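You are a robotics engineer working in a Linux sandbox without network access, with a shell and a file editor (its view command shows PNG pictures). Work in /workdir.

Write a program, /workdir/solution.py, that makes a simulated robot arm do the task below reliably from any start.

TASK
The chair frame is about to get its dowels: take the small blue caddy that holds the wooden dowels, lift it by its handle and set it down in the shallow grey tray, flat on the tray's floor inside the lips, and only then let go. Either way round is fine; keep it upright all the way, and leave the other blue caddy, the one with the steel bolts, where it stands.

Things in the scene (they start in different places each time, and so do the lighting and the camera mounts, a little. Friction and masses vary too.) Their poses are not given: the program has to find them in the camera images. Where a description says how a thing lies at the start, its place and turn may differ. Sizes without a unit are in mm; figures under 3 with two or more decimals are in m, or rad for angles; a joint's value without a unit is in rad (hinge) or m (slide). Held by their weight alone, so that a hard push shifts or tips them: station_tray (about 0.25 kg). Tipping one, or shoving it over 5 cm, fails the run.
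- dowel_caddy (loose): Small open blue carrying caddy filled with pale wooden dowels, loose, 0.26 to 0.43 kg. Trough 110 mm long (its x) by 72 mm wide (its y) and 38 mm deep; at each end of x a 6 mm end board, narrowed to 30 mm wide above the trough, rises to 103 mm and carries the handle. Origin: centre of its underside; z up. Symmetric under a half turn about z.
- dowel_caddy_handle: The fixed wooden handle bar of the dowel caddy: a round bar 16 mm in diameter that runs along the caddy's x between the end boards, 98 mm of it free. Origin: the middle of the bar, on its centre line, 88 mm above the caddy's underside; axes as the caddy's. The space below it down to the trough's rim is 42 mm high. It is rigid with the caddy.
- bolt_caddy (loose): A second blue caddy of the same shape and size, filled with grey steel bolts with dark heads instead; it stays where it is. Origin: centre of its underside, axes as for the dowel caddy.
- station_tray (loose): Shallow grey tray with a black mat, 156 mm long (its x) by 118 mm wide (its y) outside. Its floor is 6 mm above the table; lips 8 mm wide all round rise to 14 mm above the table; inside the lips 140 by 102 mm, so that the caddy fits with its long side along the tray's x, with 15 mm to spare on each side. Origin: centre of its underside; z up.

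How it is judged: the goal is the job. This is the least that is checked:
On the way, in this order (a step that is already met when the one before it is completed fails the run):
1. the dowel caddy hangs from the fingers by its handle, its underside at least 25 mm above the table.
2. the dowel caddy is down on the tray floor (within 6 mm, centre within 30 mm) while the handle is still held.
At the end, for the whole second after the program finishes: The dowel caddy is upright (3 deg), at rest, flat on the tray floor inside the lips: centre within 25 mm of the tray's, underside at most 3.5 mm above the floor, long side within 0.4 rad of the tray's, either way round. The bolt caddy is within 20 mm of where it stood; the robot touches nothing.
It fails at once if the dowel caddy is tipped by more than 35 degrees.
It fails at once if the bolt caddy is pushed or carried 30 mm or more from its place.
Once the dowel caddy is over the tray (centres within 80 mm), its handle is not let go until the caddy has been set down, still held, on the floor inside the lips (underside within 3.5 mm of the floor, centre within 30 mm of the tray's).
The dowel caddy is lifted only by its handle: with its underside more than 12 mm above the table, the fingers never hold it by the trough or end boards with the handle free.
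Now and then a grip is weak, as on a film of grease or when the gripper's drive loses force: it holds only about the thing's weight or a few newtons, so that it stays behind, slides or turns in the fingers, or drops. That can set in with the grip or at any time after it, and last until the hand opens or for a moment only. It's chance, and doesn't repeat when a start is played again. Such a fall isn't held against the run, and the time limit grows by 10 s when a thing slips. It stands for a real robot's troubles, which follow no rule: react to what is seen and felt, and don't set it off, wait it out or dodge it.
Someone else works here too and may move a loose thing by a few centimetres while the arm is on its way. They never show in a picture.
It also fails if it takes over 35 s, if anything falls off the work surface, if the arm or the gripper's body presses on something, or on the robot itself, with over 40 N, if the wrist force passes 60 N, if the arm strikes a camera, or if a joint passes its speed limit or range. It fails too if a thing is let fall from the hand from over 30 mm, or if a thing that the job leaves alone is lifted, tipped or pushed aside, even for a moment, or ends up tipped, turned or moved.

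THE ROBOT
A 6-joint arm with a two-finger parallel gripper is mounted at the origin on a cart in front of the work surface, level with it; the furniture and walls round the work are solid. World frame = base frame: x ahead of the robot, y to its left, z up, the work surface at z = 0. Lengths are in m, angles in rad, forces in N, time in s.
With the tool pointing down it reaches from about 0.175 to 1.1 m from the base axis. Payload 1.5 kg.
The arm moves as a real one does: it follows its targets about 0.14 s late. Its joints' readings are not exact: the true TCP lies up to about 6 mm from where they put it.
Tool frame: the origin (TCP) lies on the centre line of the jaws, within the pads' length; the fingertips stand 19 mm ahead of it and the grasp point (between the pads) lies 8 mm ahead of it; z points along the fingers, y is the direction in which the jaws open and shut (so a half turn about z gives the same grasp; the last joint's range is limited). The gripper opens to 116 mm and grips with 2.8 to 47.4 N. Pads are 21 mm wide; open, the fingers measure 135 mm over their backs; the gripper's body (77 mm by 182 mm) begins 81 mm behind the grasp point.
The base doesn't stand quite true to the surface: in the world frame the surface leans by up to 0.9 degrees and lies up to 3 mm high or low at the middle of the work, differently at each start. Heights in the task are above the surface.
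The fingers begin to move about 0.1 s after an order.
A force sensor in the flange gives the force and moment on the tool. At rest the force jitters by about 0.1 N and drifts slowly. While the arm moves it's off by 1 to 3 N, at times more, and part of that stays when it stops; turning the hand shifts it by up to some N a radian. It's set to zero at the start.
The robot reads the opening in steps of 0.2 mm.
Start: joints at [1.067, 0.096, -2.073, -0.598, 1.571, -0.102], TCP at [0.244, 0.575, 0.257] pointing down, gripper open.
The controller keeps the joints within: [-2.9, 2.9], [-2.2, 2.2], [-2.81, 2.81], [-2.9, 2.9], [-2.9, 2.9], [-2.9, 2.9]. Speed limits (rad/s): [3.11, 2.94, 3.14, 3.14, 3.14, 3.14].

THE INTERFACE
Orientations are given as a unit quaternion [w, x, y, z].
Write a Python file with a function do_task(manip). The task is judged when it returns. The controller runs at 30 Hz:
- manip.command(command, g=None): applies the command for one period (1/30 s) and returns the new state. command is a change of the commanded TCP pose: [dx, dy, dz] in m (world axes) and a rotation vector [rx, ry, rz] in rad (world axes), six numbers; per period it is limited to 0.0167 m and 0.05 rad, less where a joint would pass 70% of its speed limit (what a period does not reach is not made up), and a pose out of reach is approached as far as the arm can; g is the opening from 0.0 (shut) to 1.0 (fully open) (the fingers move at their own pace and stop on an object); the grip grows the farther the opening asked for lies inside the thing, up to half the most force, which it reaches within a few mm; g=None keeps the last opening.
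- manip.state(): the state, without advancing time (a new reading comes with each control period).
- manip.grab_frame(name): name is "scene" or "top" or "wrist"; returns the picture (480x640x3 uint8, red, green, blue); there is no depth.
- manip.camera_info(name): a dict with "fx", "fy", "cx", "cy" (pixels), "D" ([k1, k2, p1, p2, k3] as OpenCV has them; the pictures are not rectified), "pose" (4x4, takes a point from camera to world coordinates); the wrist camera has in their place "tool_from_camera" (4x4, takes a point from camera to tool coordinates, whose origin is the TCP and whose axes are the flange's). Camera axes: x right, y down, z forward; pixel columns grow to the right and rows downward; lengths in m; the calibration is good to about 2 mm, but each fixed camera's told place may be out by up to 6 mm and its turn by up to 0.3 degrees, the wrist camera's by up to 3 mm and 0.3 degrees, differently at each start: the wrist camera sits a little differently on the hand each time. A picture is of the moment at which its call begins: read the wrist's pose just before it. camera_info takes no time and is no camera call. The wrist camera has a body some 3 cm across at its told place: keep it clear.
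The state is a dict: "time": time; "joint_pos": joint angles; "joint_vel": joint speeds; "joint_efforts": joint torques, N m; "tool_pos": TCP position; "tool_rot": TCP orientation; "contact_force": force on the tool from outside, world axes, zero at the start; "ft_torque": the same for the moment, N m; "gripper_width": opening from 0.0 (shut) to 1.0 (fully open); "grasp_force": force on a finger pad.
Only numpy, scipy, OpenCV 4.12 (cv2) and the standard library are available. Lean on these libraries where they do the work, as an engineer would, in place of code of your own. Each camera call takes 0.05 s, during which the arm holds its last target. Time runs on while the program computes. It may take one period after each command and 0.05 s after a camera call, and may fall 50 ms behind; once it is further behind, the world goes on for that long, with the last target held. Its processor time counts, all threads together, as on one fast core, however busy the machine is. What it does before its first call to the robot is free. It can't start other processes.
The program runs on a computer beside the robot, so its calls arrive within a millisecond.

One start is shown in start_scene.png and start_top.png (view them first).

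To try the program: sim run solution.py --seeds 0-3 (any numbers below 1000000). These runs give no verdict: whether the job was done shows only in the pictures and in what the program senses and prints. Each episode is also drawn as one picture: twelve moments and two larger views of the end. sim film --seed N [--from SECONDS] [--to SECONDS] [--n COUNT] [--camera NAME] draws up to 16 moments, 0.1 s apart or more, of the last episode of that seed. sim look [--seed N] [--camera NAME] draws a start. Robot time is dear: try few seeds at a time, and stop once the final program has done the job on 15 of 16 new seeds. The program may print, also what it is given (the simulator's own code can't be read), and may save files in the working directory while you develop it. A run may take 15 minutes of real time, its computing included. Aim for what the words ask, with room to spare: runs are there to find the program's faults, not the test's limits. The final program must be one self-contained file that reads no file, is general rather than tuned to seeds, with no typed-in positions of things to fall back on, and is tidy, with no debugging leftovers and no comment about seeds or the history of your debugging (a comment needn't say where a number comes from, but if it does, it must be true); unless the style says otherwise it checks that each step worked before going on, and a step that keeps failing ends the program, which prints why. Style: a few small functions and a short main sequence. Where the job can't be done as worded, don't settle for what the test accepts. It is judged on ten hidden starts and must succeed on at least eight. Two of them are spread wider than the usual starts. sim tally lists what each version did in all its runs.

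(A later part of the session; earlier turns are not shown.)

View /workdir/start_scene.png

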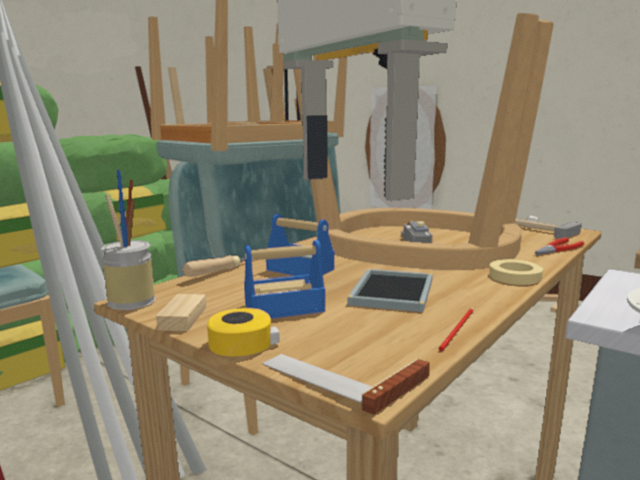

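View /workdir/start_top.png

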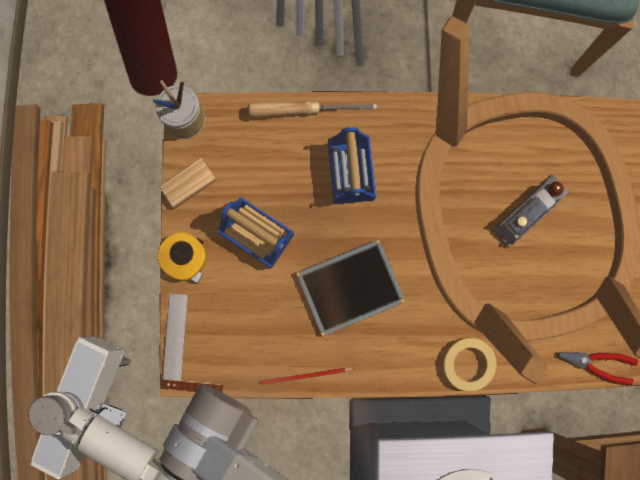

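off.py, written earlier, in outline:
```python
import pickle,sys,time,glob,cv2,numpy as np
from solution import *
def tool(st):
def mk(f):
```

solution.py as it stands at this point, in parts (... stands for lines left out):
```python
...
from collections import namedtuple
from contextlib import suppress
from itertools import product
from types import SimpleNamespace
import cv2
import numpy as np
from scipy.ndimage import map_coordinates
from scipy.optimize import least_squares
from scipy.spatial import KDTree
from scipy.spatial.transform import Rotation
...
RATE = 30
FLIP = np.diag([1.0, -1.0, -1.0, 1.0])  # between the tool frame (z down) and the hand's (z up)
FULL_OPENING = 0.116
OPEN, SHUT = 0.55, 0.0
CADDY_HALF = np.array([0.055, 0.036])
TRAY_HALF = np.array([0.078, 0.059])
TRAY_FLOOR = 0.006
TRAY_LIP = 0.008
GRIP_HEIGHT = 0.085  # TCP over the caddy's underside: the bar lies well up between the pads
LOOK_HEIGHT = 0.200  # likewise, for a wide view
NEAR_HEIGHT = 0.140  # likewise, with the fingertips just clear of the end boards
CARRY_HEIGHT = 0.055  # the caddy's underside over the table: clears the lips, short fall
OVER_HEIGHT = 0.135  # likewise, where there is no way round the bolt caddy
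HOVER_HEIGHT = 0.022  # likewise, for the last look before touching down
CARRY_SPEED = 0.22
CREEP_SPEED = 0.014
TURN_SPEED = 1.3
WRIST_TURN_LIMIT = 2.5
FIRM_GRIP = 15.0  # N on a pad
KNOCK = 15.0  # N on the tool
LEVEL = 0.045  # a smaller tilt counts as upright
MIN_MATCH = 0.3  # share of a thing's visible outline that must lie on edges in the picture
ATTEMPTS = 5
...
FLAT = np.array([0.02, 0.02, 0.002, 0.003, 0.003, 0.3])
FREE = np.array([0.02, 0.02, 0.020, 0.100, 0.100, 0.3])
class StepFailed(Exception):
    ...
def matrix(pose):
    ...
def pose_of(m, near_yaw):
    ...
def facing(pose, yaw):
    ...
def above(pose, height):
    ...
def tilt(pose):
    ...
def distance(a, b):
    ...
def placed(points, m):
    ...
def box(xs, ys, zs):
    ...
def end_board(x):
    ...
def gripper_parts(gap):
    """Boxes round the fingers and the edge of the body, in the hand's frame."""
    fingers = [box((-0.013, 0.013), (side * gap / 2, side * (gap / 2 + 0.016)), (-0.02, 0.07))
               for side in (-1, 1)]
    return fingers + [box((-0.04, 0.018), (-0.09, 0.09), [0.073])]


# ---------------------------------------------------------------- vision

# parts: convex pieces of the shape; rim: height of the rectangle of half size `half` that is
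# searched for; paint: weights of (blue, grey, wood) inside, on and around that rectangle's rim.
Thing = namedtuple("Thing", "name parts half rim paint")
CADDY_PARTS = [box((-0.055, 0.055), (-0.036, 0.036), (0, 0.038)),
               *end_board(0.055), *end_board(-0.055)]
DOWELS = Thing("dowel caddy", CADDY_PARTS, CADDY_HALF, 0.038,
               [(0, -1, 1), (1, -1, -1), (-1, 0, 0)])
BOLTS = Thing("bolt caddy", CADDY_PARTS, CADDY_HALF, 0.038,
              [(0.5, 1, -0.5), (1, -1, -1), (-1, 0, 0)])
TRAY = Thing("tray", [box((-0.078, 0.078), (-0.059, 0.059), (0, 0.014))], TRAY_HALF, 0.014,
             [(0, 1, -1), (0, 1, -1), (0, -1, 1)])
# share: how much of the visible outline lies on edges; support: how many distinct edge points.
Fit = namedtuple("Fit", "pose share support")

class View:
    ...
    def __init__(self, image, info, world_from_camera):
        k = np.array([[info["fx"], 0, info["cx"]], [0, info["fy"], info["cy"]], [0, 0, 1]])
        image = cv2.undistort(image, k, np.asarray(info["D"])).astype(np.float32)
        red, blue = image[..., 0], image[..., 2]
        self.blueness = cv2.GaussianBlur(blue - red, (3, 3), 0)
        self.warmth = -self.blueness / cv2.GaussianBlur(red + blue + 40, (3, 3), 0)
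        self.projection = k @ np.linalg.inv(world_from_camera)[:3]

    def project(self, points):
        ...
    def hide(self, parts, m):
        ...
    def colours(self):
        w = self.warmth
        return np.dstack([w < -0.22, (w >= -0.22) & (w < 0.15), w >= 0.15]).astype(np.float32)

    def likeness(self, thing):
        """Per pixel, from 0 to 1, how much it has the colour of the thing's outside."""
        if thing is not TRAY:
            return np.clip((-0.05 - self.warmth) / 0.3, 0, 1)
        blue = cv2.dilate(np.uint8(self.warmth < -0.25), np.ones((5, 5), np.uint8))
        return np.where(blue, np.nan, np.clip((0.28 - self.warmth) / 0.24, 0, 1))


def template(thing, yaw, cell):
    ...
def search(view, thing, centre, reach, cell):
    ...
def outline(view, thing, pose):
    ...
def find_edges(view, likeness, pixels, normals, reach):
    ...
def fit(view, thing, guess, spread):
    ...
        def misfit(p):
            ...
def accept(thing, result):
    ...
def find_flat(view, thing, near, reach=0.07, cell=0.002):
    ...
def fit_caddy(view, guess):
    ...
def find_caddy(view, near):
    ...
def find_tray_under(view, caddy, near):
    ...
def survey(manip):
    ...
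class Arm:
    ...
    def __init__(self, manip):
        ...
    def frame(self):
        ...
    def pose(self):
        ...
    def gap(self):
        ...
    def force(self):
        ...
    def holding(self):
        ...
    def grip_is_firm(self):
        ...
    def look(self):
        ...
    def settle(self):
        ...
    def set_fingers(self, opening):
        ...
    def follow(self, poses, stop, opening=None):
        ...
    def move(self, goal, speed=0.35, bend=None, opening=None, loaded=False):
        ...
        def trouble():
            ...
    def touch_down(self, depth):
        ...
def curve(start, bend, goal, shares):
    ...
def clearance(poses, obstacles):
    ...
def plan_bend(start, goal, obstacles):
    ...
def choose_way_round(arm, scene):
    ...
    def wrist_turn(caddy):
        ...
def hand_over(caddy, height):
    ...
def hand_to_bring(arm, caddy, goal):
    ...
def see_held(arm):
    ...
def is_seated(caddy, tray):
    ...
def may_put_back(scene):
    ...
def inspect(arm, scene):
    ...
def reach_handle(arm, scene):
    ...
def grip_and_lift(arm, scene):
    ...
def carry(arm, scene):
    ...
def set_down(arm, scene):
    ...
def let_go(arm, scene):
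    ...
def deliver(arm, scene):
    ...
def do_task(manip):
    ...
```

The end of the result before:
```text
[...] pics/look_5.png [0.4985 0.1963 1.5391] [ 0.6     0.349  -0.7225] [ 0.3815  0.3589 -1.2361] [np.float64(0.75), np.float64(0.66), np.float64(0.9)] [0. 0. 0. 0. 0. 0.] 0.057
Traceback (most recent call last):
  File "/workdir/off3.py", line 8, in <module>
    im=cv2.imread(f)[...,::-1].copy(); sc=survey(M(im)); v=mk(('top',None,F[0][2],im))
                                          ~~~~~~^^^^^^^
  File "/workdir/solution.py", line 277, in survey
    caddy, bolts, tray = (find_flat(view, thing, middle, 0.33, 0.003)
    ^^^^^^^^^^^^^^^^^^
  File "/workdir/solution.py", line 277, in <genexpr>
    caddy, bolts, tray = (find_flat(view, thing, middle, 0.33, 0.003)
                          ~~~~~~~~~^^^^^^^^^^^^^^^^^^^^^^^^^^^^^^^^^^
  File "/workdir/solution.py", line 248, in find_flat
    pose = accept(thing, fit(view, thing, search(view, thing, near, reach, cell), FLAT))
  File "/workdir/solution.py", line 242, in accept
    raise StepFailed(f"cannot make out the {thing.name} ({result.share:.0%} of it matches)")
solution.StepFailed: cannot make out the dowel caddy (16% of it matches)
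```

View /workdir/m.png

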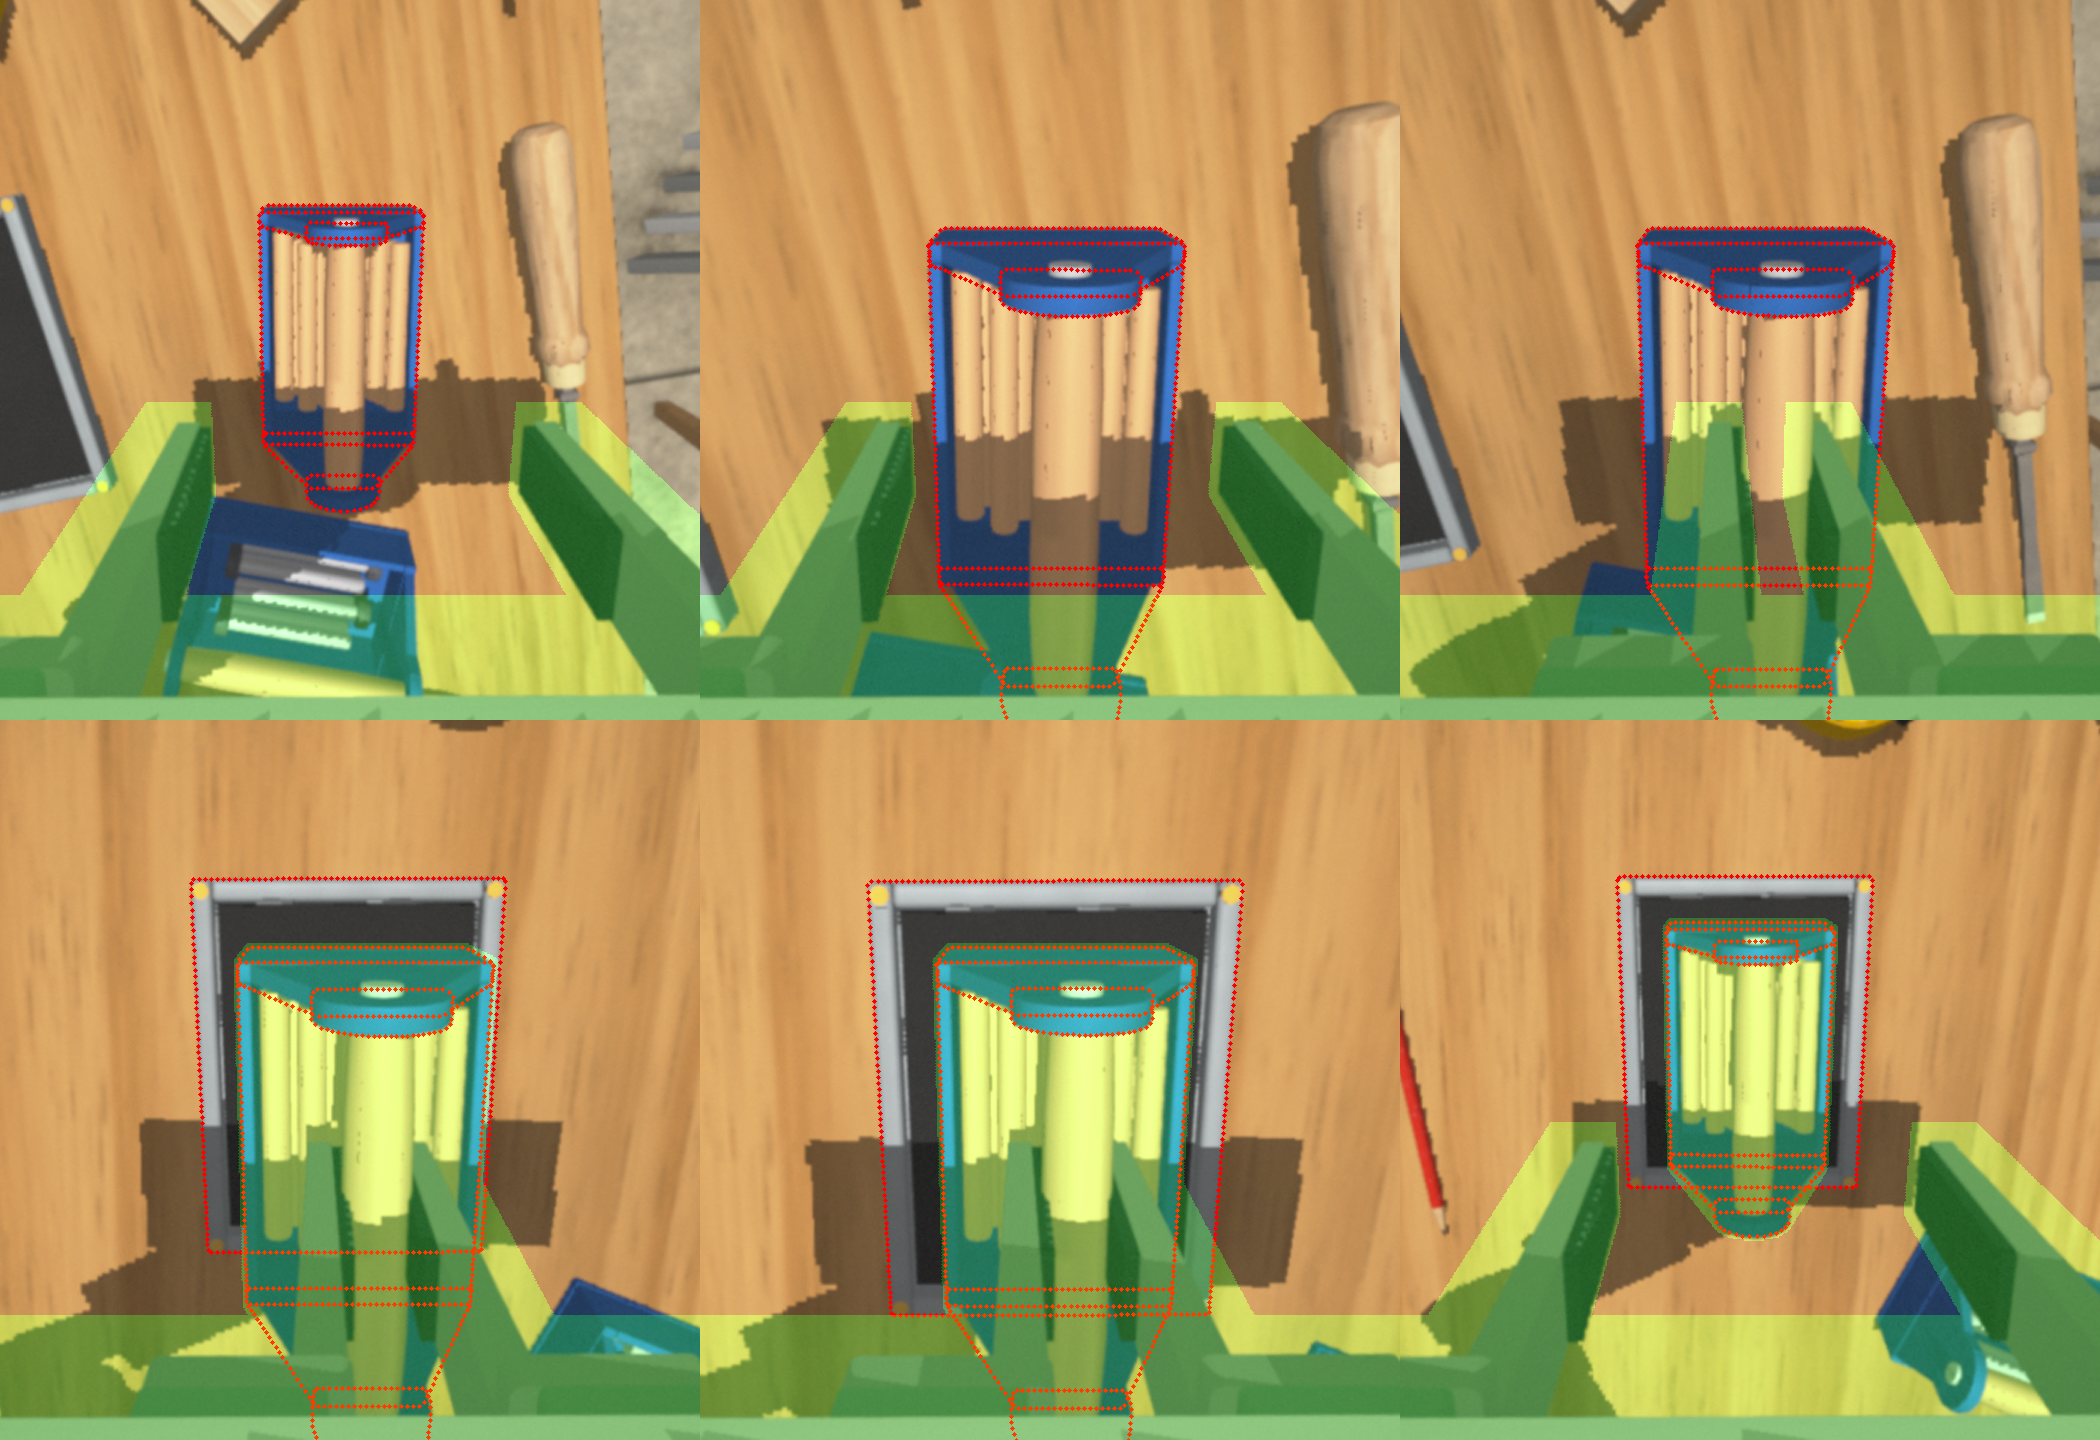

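```bash
cd /workdir; for s in $(seq 13 40); do sim look --seed $s --camera top >/dev/null; done; python3 - <<'E'
from off import *
out=[]
for i in range(1,41):
    im=cv2.imread(f'pics/look_{i}.png')[...,::-1].copy(); v=mk(('top',None,F[0][2],im))
    w=v.warmth[120:370,215:420]; b=w[w<-.08]
    print(i,len(b),np.percentile(b,[5,25,50,75]).round(2),'wood',np.percentile(w,[25,50,90]).round(2))
    if i in (6,10,7): out.append(np.vstack([v.img[100:370,200:440],np.uint8(v.colours()*255)[100:370,200:440]]))
cv2.imwrite('m.png',cv2.resize(np.hstack(out),None,fx=2.5,fy=2.5))
E
```

View /workdir/m.png

```text
1 2632 [-0.44 -0.38 -0.33 -0.22] wood [0.32 0.38 0.4 ]
2 2353 [-0.45 -0.37 -0.31 -0.21] wood [0.3  0.36 0.38]
3 2733 [-0.49 -0.42 -0.36 -0.24] wood [0.27 0.34 0.36]
4 2797 [-0.5  -0.44 -0.35 -0.26] wood [0.26 0.36 0.38]
5 2295 [-0.5  -0.44 -0.36 -0.25] wood [0.3  0.38 0.4 ]
6 1570 [-0.33 -0.26 -0.19 -0.14] wood [0.28 0.35 0.37]
7 2773 [-0.48 -0.41 -0.32 -0.24] wood [0.3  0.35 0.38]
8 2317 [-0.47 -0.4  -0.32 -0.24] wood [0.31 0.39 0.42]
9 2465 [-0.49 -0.42 -0.34 -0.24] wood [0.31 0.36 0.39]
10 2533 [-0.43 -0.36 -0.28 -0.2 ] wood [0.31 0.36 0.38]
11 2725 [-0.44 -0.38 -0.34 -0.22] wood [0.28 0.35 0.37]
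12 2555 [-0.48 -0.41 -0.33 -0.23] wood [0.29 0.35 0.37]
13 2410 [-0.36 -0.29 -0.21 -0.14] wood [0.3  0.34 0.36]
14 2586 [-0.47 -0.43 -0.37 -0.26] wood [0.29 0.36 0.38]
15 1697 [-0.34 -0.28 -0.23 -0.15] wood [0.27 0.36 0.38]
16 2708 [-0.49 -0.43 -0.35 -0.24] wood [0.3  0.36 0.38]
17 1361 [-0.32 -0.26 -0.18 -0.13] wood [0.33 0.39 0.4 ]
18 2555 [-0.46 -0.38 -0.33 -0.22] wood [0.29 0.36 0.38]
19 2340 [-0.41 -0.34 -0.26 -0.17] wood [0.3  0.35 0.38]
20 2550 [-0.45 -0.39 -0.32 -0.22] wood [0.27 0.34 0.36]
21 1882 [-0.37 -0.3  -0.23 -0.15] wood [0.28 0.34 0.36]
22 2225 [-0.48 -0.43 -0.36 -0.25] wood [0.28 0.37 0.4 ]
23 2254 [-0.43 -0.37 -0.33 -0.22] wood [0.32 0.37 0.39]
24 2636 [-0.48 -0.41 -0.31 -0.22] wood [0.28 0.35 0.38]
25 1675 [-0.3  -0.23 -0.16 -0.11] wood [0.29 0.35 0.37]
26 2444 [-0.42 -0.33 -0.24 -0.18] wood [0.29 0.34 0.36]
27 2558 [-0.45 -0.39 -0.32 -0.22] wood [0.3  0.35 0.38]
28 2770 [-0.47 -0.4  -0.33 -0.23] wood [0.27 0.34 0.36]
29 2523 [-0.48 -0.41 -0.35 -0.22] wood [0.3  0.37 0.39]
30 2481 [-0.39 -0.31 -0.23 -0.15] wood [0.28 0.34 0.36]
31 2699 [-0.47 -0.38 -0.3  -0.23] wood [0.3  0.36 0.39]
32 2558 [-0.51 -0.43 -0.34 -0.24] wood [0.26 0.34 0.36]
33 2790 [-0.49 -0.43 -0.36 -0.23] wood [0.26 0.33 0.36]
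34 1221 [-0.28 -0.22 -0.18 -0.13] wood [0.31 0.38 0.39]
35 1030 [-0.28 -0.22 -0.17 -0.13] wood [0.29 0.36 0.38]
36 2025 [-0.34 -0.28 -0.21 -0.15] wood [0.3  0.38 0.4 ]
37 2644 [-0.47 -0.41 -0.32 -0.23] wood [0.28 0.36 0.38]
38 2168 [-0.4  -0.31 -0.24 -0.17] wood [0.27 0.35 0.37]
39 2633 [-0.5  -0.43 -0.37 -0.24] wood [0.29 0.35 0.38]
40 2175 [-0.4  -0.33 -0.25 -0.17] wood [0.27 0.34 0.37]
```

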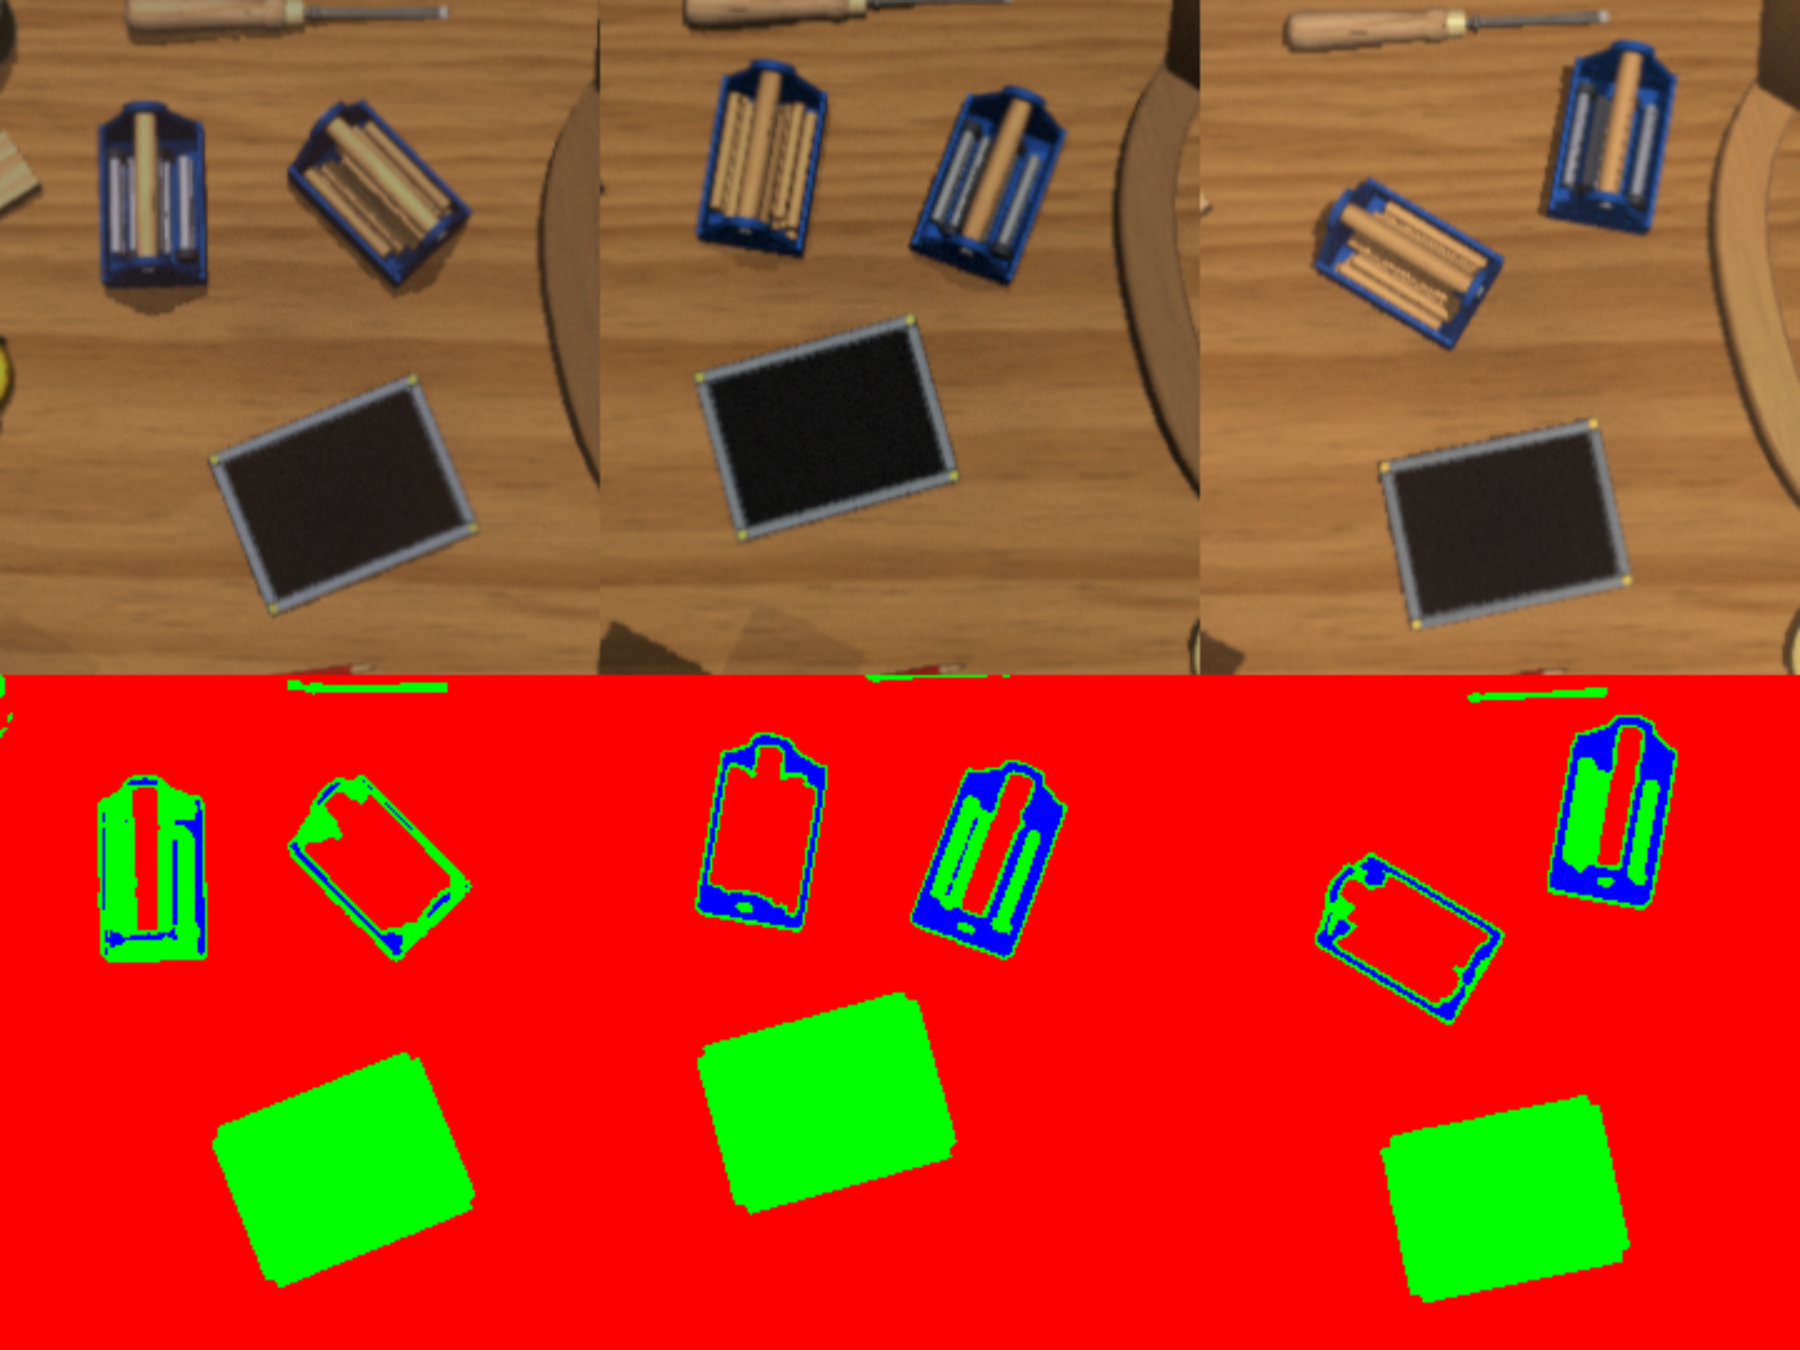

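```bash
cd /workdir; python3 - <<'E'
s=open('solution.py').read()
s=s.replace("[(0, -1, 1), (1, -1, -1), (-1, 0, 0)]","[(0, -1, 1), (1, 0, -1), (-1, -0.3, 0)]").replace("[(0.5, 1, -0.5), (1, -1, -1), (-1, 0, 0)]","[(0.5, 1, -0.5), (1, -0.5, -1), (-1, -0.3, 0)]")
s=s.replace('''        self.projection =''','''        # A sheen can weaken the blue, so it is judged against the deepest blue in the picture.
        self.blue = np.clip(np.percentile(self.warmth, 0.2), -0.5, -0.2)
        self.projection =''')
s=s.replace('''        w = self.warmth
        return np.dstack([w < -0.22, (w >= -0.22) & (w < 0.15), w >= 0.15]).astype(np.float32)''','''        """Masks of the blue, the grey or black, and the wooden pixels."""
        w, blue = self.warmth, 0.45 * self.blue
        return np.dstack([w < blue, (w >= blue) & (w < 0.18), w >= 0.18]).astype(np.float32)''')
s=s.replace("np.clip((-0.05 - self.warmth) / 0.3, 0, 1)","np.clip((self.warmth / self.blue - 0.1) / 0.6, 0, 1)").replace("self.warmth < -0.25)","self.warmth < 0.55 * self.blue)")
open('solution.py','w').write(s)
E
cat > off3.py <<'E'
from off import *
class M:
    def __init__(s,im): s.im=im
    def camera_info(s,n): return F[0][2]
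    def grab_frame(s,n): return s.im
out=[]
for f in ['start_top.png']+[f'pics/look_{i}.png' for i in range(1,41)]:
    im=cv2.imread(f)[...,::-1].copy(); v=mk(('top',None,F[0][2],im))
    try: sc=survey(M(im))
    except StepFailed as e: print(f,e,v.blue); out.append(v.img[100:360,170:450]); continue
    def w(p):
        q=v.project(placed(np.array(p),matrix(sc.tray))).round().astype(int); return v.warmth[q[:,1],q[:,0]].round(2)
    print(f[-11:],round(float(v.blue),2),sc.caddy[[0,1]].round(2),sc.tray[[0,1]].round(2),[round(float(fit(v,t,p,FLAT).share),2) for t,p in ((DOWELS,sc.caddy),(BOLTS,sc.bolts[0]),(TRAY,sc.tray))],w([[0,.055,.014],[0,-.055,.014],[.04,0,.006],[-.04,0,.006]]), end=' ')
    g=facing(sc.tray,sc.caddy[5]); b,gap=plan_bend(sc.caddy,g,sc.bolts); print((b-(sc.caddy+g)/2)[[0,1,5]].round(2),round(gap,3))
    for t,p,c in ((DOWELS,sc.caddy,(0,0,255)),(BOLTS,sc.bolts[0],(0,255,0)),(TRAY,sc.tray,(255,255,0))):
        cv2.polylines(v.img,[cv2.convexHull(v.project(placed(t.parts[0],matrix(p))).round().astype(np.int32))],True,c)
    out.append(v.img[100:360,170:450])
cv2.imwrite('m.png',np.vstack([np.hstack(out[i:i+8]) for i in range(1,41,8)]))
E
python3 off3.py
```

View /workdir/m.png

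```text
art_top.png -0.27 [0.53 0.39] [0.44 0.22] [0.75, 0.67, 0.9] [ 0.01 -0.01  0.1   0.19] [0. 0. 0.] 0.051
/look_1.png -0.39 [0.66 0.32] [0.45 0.31] [0.79, 0.66, 0.9] [-0.01 -0.01  0.03  0.03] [ 0.    0.04 -0.58] 0.036
/look_2.png -0.37 [0.54 0.32] [0.39 0.21] [0.75, 0.64, 0.9] [-0.03 -0.03  0.01 -0.  ] [0. 0. 0.] 0.022
/look_3.png -0.43 [0.58 0.37] [0.44 0.2 ] [0.75, 0.69, 0.9] [-0.02 -0.01 -0.01 -0.01] [-0.04  0.    0.  ] 0.032
/look_4.png -0.45 [0.6  0.37] [0.44 0.36] [0.65, 0.65, 0.9] [-0.03 -0.04  0.01 -0.  ] [0.   0.04 0.  ] 0.044
/look_5.png -0.44 [0.5 0.2] [0.38 0.36] [0.73, 0.65, 0.9] [-0.01 -0.01  0.03  0.02] [0. 0. 0.] 0.057
/look_6.png -0.22 [0.63 0.22] [0.42 0.25] [0.57, 0.56, 0.9] [-0.03 -0.04  0.11  0.11] [0. 0. 0.] 0.044
/look_7.png -0.42 [0.64 0.37] [0.47 0.33] [0.63, 0.66, 0.9] [-0.03 -0.03  0.02  0.01] [0.   0.04 0.  ] 0.03
/look_8.png -0.39 [0.57 0.21] [0.43 0.31] [0.78, 0.59, 0.9] [0.02 0.02 0.04 0.03] [0. 0. 0.] 0.052
/look_9.png -0.42 [0.58 0.23] [0.42 0.19] [0.68, 0.68, 0.9] [-0.04 -0.03  0.02  0.01] [0. 0. 0.] 0.049
look_10.png -0.36 [0.58 0.34] [0.4  0.27] [0.76, 0.61, 0.9] [0.02 0.01 0.09 0.09] [0. 0. 0.] 0.033
look_11.png -0.39 [0.63 0.19] [0.4  0.24] [0.72, 0.6, 0.9] [-0.05 -0.05 -0.01 -0.  ] [ 0.   -0.04  0.  ] 0.041
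look_12.png -0.41 [0.61 0.3 ] [0.39 0.28] [0.8, 0.59, 0.91] [-0.01 -0.03 -0.   -0.  ] [0.   0.08 0.  ] 0.029
look_13.png -0.29 [0.59 0.34] [0.41 0.29] [0.77, 0.72, 0.9] [-0.03 -0.02  0.09  0.07] [0.   0.12 0.  ] 0.029
look_14.png -0.43 [0.55 0.26] [0.39 0.34] [0.66, 0.61, 0.9] [-0.02 -0.02  0.01  0.03] [0. 0. 0.] 0.033
look_15.png -0.25 [0.61 0.28] [0.39 0.2 ] [0.74, 0.54, 0.9] [-0.02 -0.03  0.15  0.15] [0. 0. 0.] 0.028
look_16.png -0.43 [0.63 0.33] [0.4 0.3] [0.75, 0.61, 0.9] [-0.02 -0.02 -0.    0.01] [0. 0. 0.] 0.03
look_17.png -0.2 [0.64 0.21] [0.46 0.19] [0.58, 0.61, 0.9] [0.02 0.01 0.12 0.13] [0. 0. 0.] 0.067
look_18.png -0.38 [0.59 0.21] [0.39 0.31] [0.65, 0.58, 0.9] [-0.02 -0.01  0.02  0.02] [-0.04 -0.04  0.  ] 0.029
look_19.png -0.34 [0.62 0.19] [0.38 0.34] [0.62, 0.57, 0.9] [0.   0.   0.1  0.09] [-0.04 -0.08  0.  ] 0.038
look_20.png -0.39 [0.54 0.25] [0.39 0.37] [0.71, 0.65, 0.9] [-0.04 -0.02  0.01  0.01] [0. 0. 0.] 0.027
look_21.png -0.28 [0.6  0.27] [0.39 0.21] [0.72, 0.6, 0.9] [-0.01 -0.03  0.02  0.06] [0. 0. 0.] 0.055
look_22.png -0.42 [0.65 0.27] [0.4  0.29] [0.82, 0.72, 0.9] [-0.02 -0.02  0.01  0.02] [ 0.12 -0.12  0.31] 0.004
look_23.png -0.37 [0.53 0.43] [0.45 0.26] [0.74, 0.61, 0.9] [-0.01 -0.01  0.01  0.  ] [0. 0. 0.] 0.069
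look_24.png -0.41 [0.53 0.31] [0.42 0.22] [0.8, 0.69, 0.9] [-0.02 -0.03  0.02  0.01] [0.   0.04 0.  ] 0.035
look_25.png -0.2 [0.65 0.36] [0.4 0.3] [0.67, 0.69, 0.9] [ 0.01 -0.01  0.12  0.11] [0. 0. 0.] 0.042
look_26.png -0.33 [0.62 0.21] [0.44 0.31] [0.69, 0.66, 0.9] [-0.04 -0.04  0.05  0.06] [0. 0. 0.] 0.035
look_27.png -0.4 [0.63 0.38] [0.48 0.32] [0.75, 0.6, 0.9] [-0.01 -0.02 -0.   -0.01] [0. 0. 0.] 0.032
look_28.png -0.41 [0.54 0.39] [0.38 0.24] [0.78, 0.65, 0.9] [-0.05 -0.06 -0.02 -0.02] [0. 0. 0.] 0.059
look_29.png -0.41 [0.47 0.36] [0.4 0.2] [0.76, 0.65, 0.9] [ 0.01 -0.    0.03  0.03] [0. 0. 0.] 0.048
look_30.png -0.31 [0.66 0.19] [0.48 0.26] [0.8, 0.62, 0.9] [-0.04 -0.04  0.02  0.07] [-0.04 -0.08  0.  ] 0.034
look_31.png -0.4 [0.58 0.31] [0.42 0.23] [0.63, 0.63, 0.9] [-0.01 -0.01  0.01  0.  ] [-0.04  0.04  0.  ] 0.039
look_32.png -0.43 [0.55 0.23] [0.4  0.37] [0.69, 0.64, 0.9] [-0.04 -0.06 -0.02 -0.02] [0. 0. 0.] 0.047
look_33.png -0.44 [0.57 0.32] [0.4  0.29] [0.62, 0.66, 0.9] [-0.05 -0.06 -0.02 -0.01] [0. 0. 0.] 0.027
look_34.png -0.2 [0.61 0.22] [0.47 0.34] [0.63, 0.55, 0.9] [-0.    0.    0.13  0.14] [0. 0. 0.] 0.039
look_35.png -0.2 [0.62 0.22] [0.43 0.33] [0.52, 0.55, 0.9] [-0.01 -0.02  0.13  0.14] [0. 0. 0.] 0.053
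look_36.png -0.27 [0.52 0.33] [0.39 0.18] [0.82, 0.63, 0.9] [-0.   -0.01  0.1   0.11] [-0.04  0.04  0.  ] 0.04
look_37.png -0.41 [0.55 0.34] [0.42 0.22] [0.79, 0.61, 0.9] [-0.01 -0.01  0.    0.02] [-0.04  0.04  0.  ] 0.035
look_38.png -0.3 [0.64 0.18] [0.4  0.23] [0.72, 0.74, 0.9] [-0.04 -0.04  0.09  0.11] [ 0.04 -0.12  0.  ] 0.032
look_39.png -0.44 [0.57 0.18] [0.42 0.25] [0.74, 0.65, 0.9] [-0.03 -0.03  0.01  0.01] [ 0.   -0.04  0.  ] 0.034
look_40.png -0.32 [0.55 0.24] [0.4  0.23] [0.8, 0.6, 0.9] [-0.05 -0.05  0.08  0.08] [0. 0. 0.] 0.031
```

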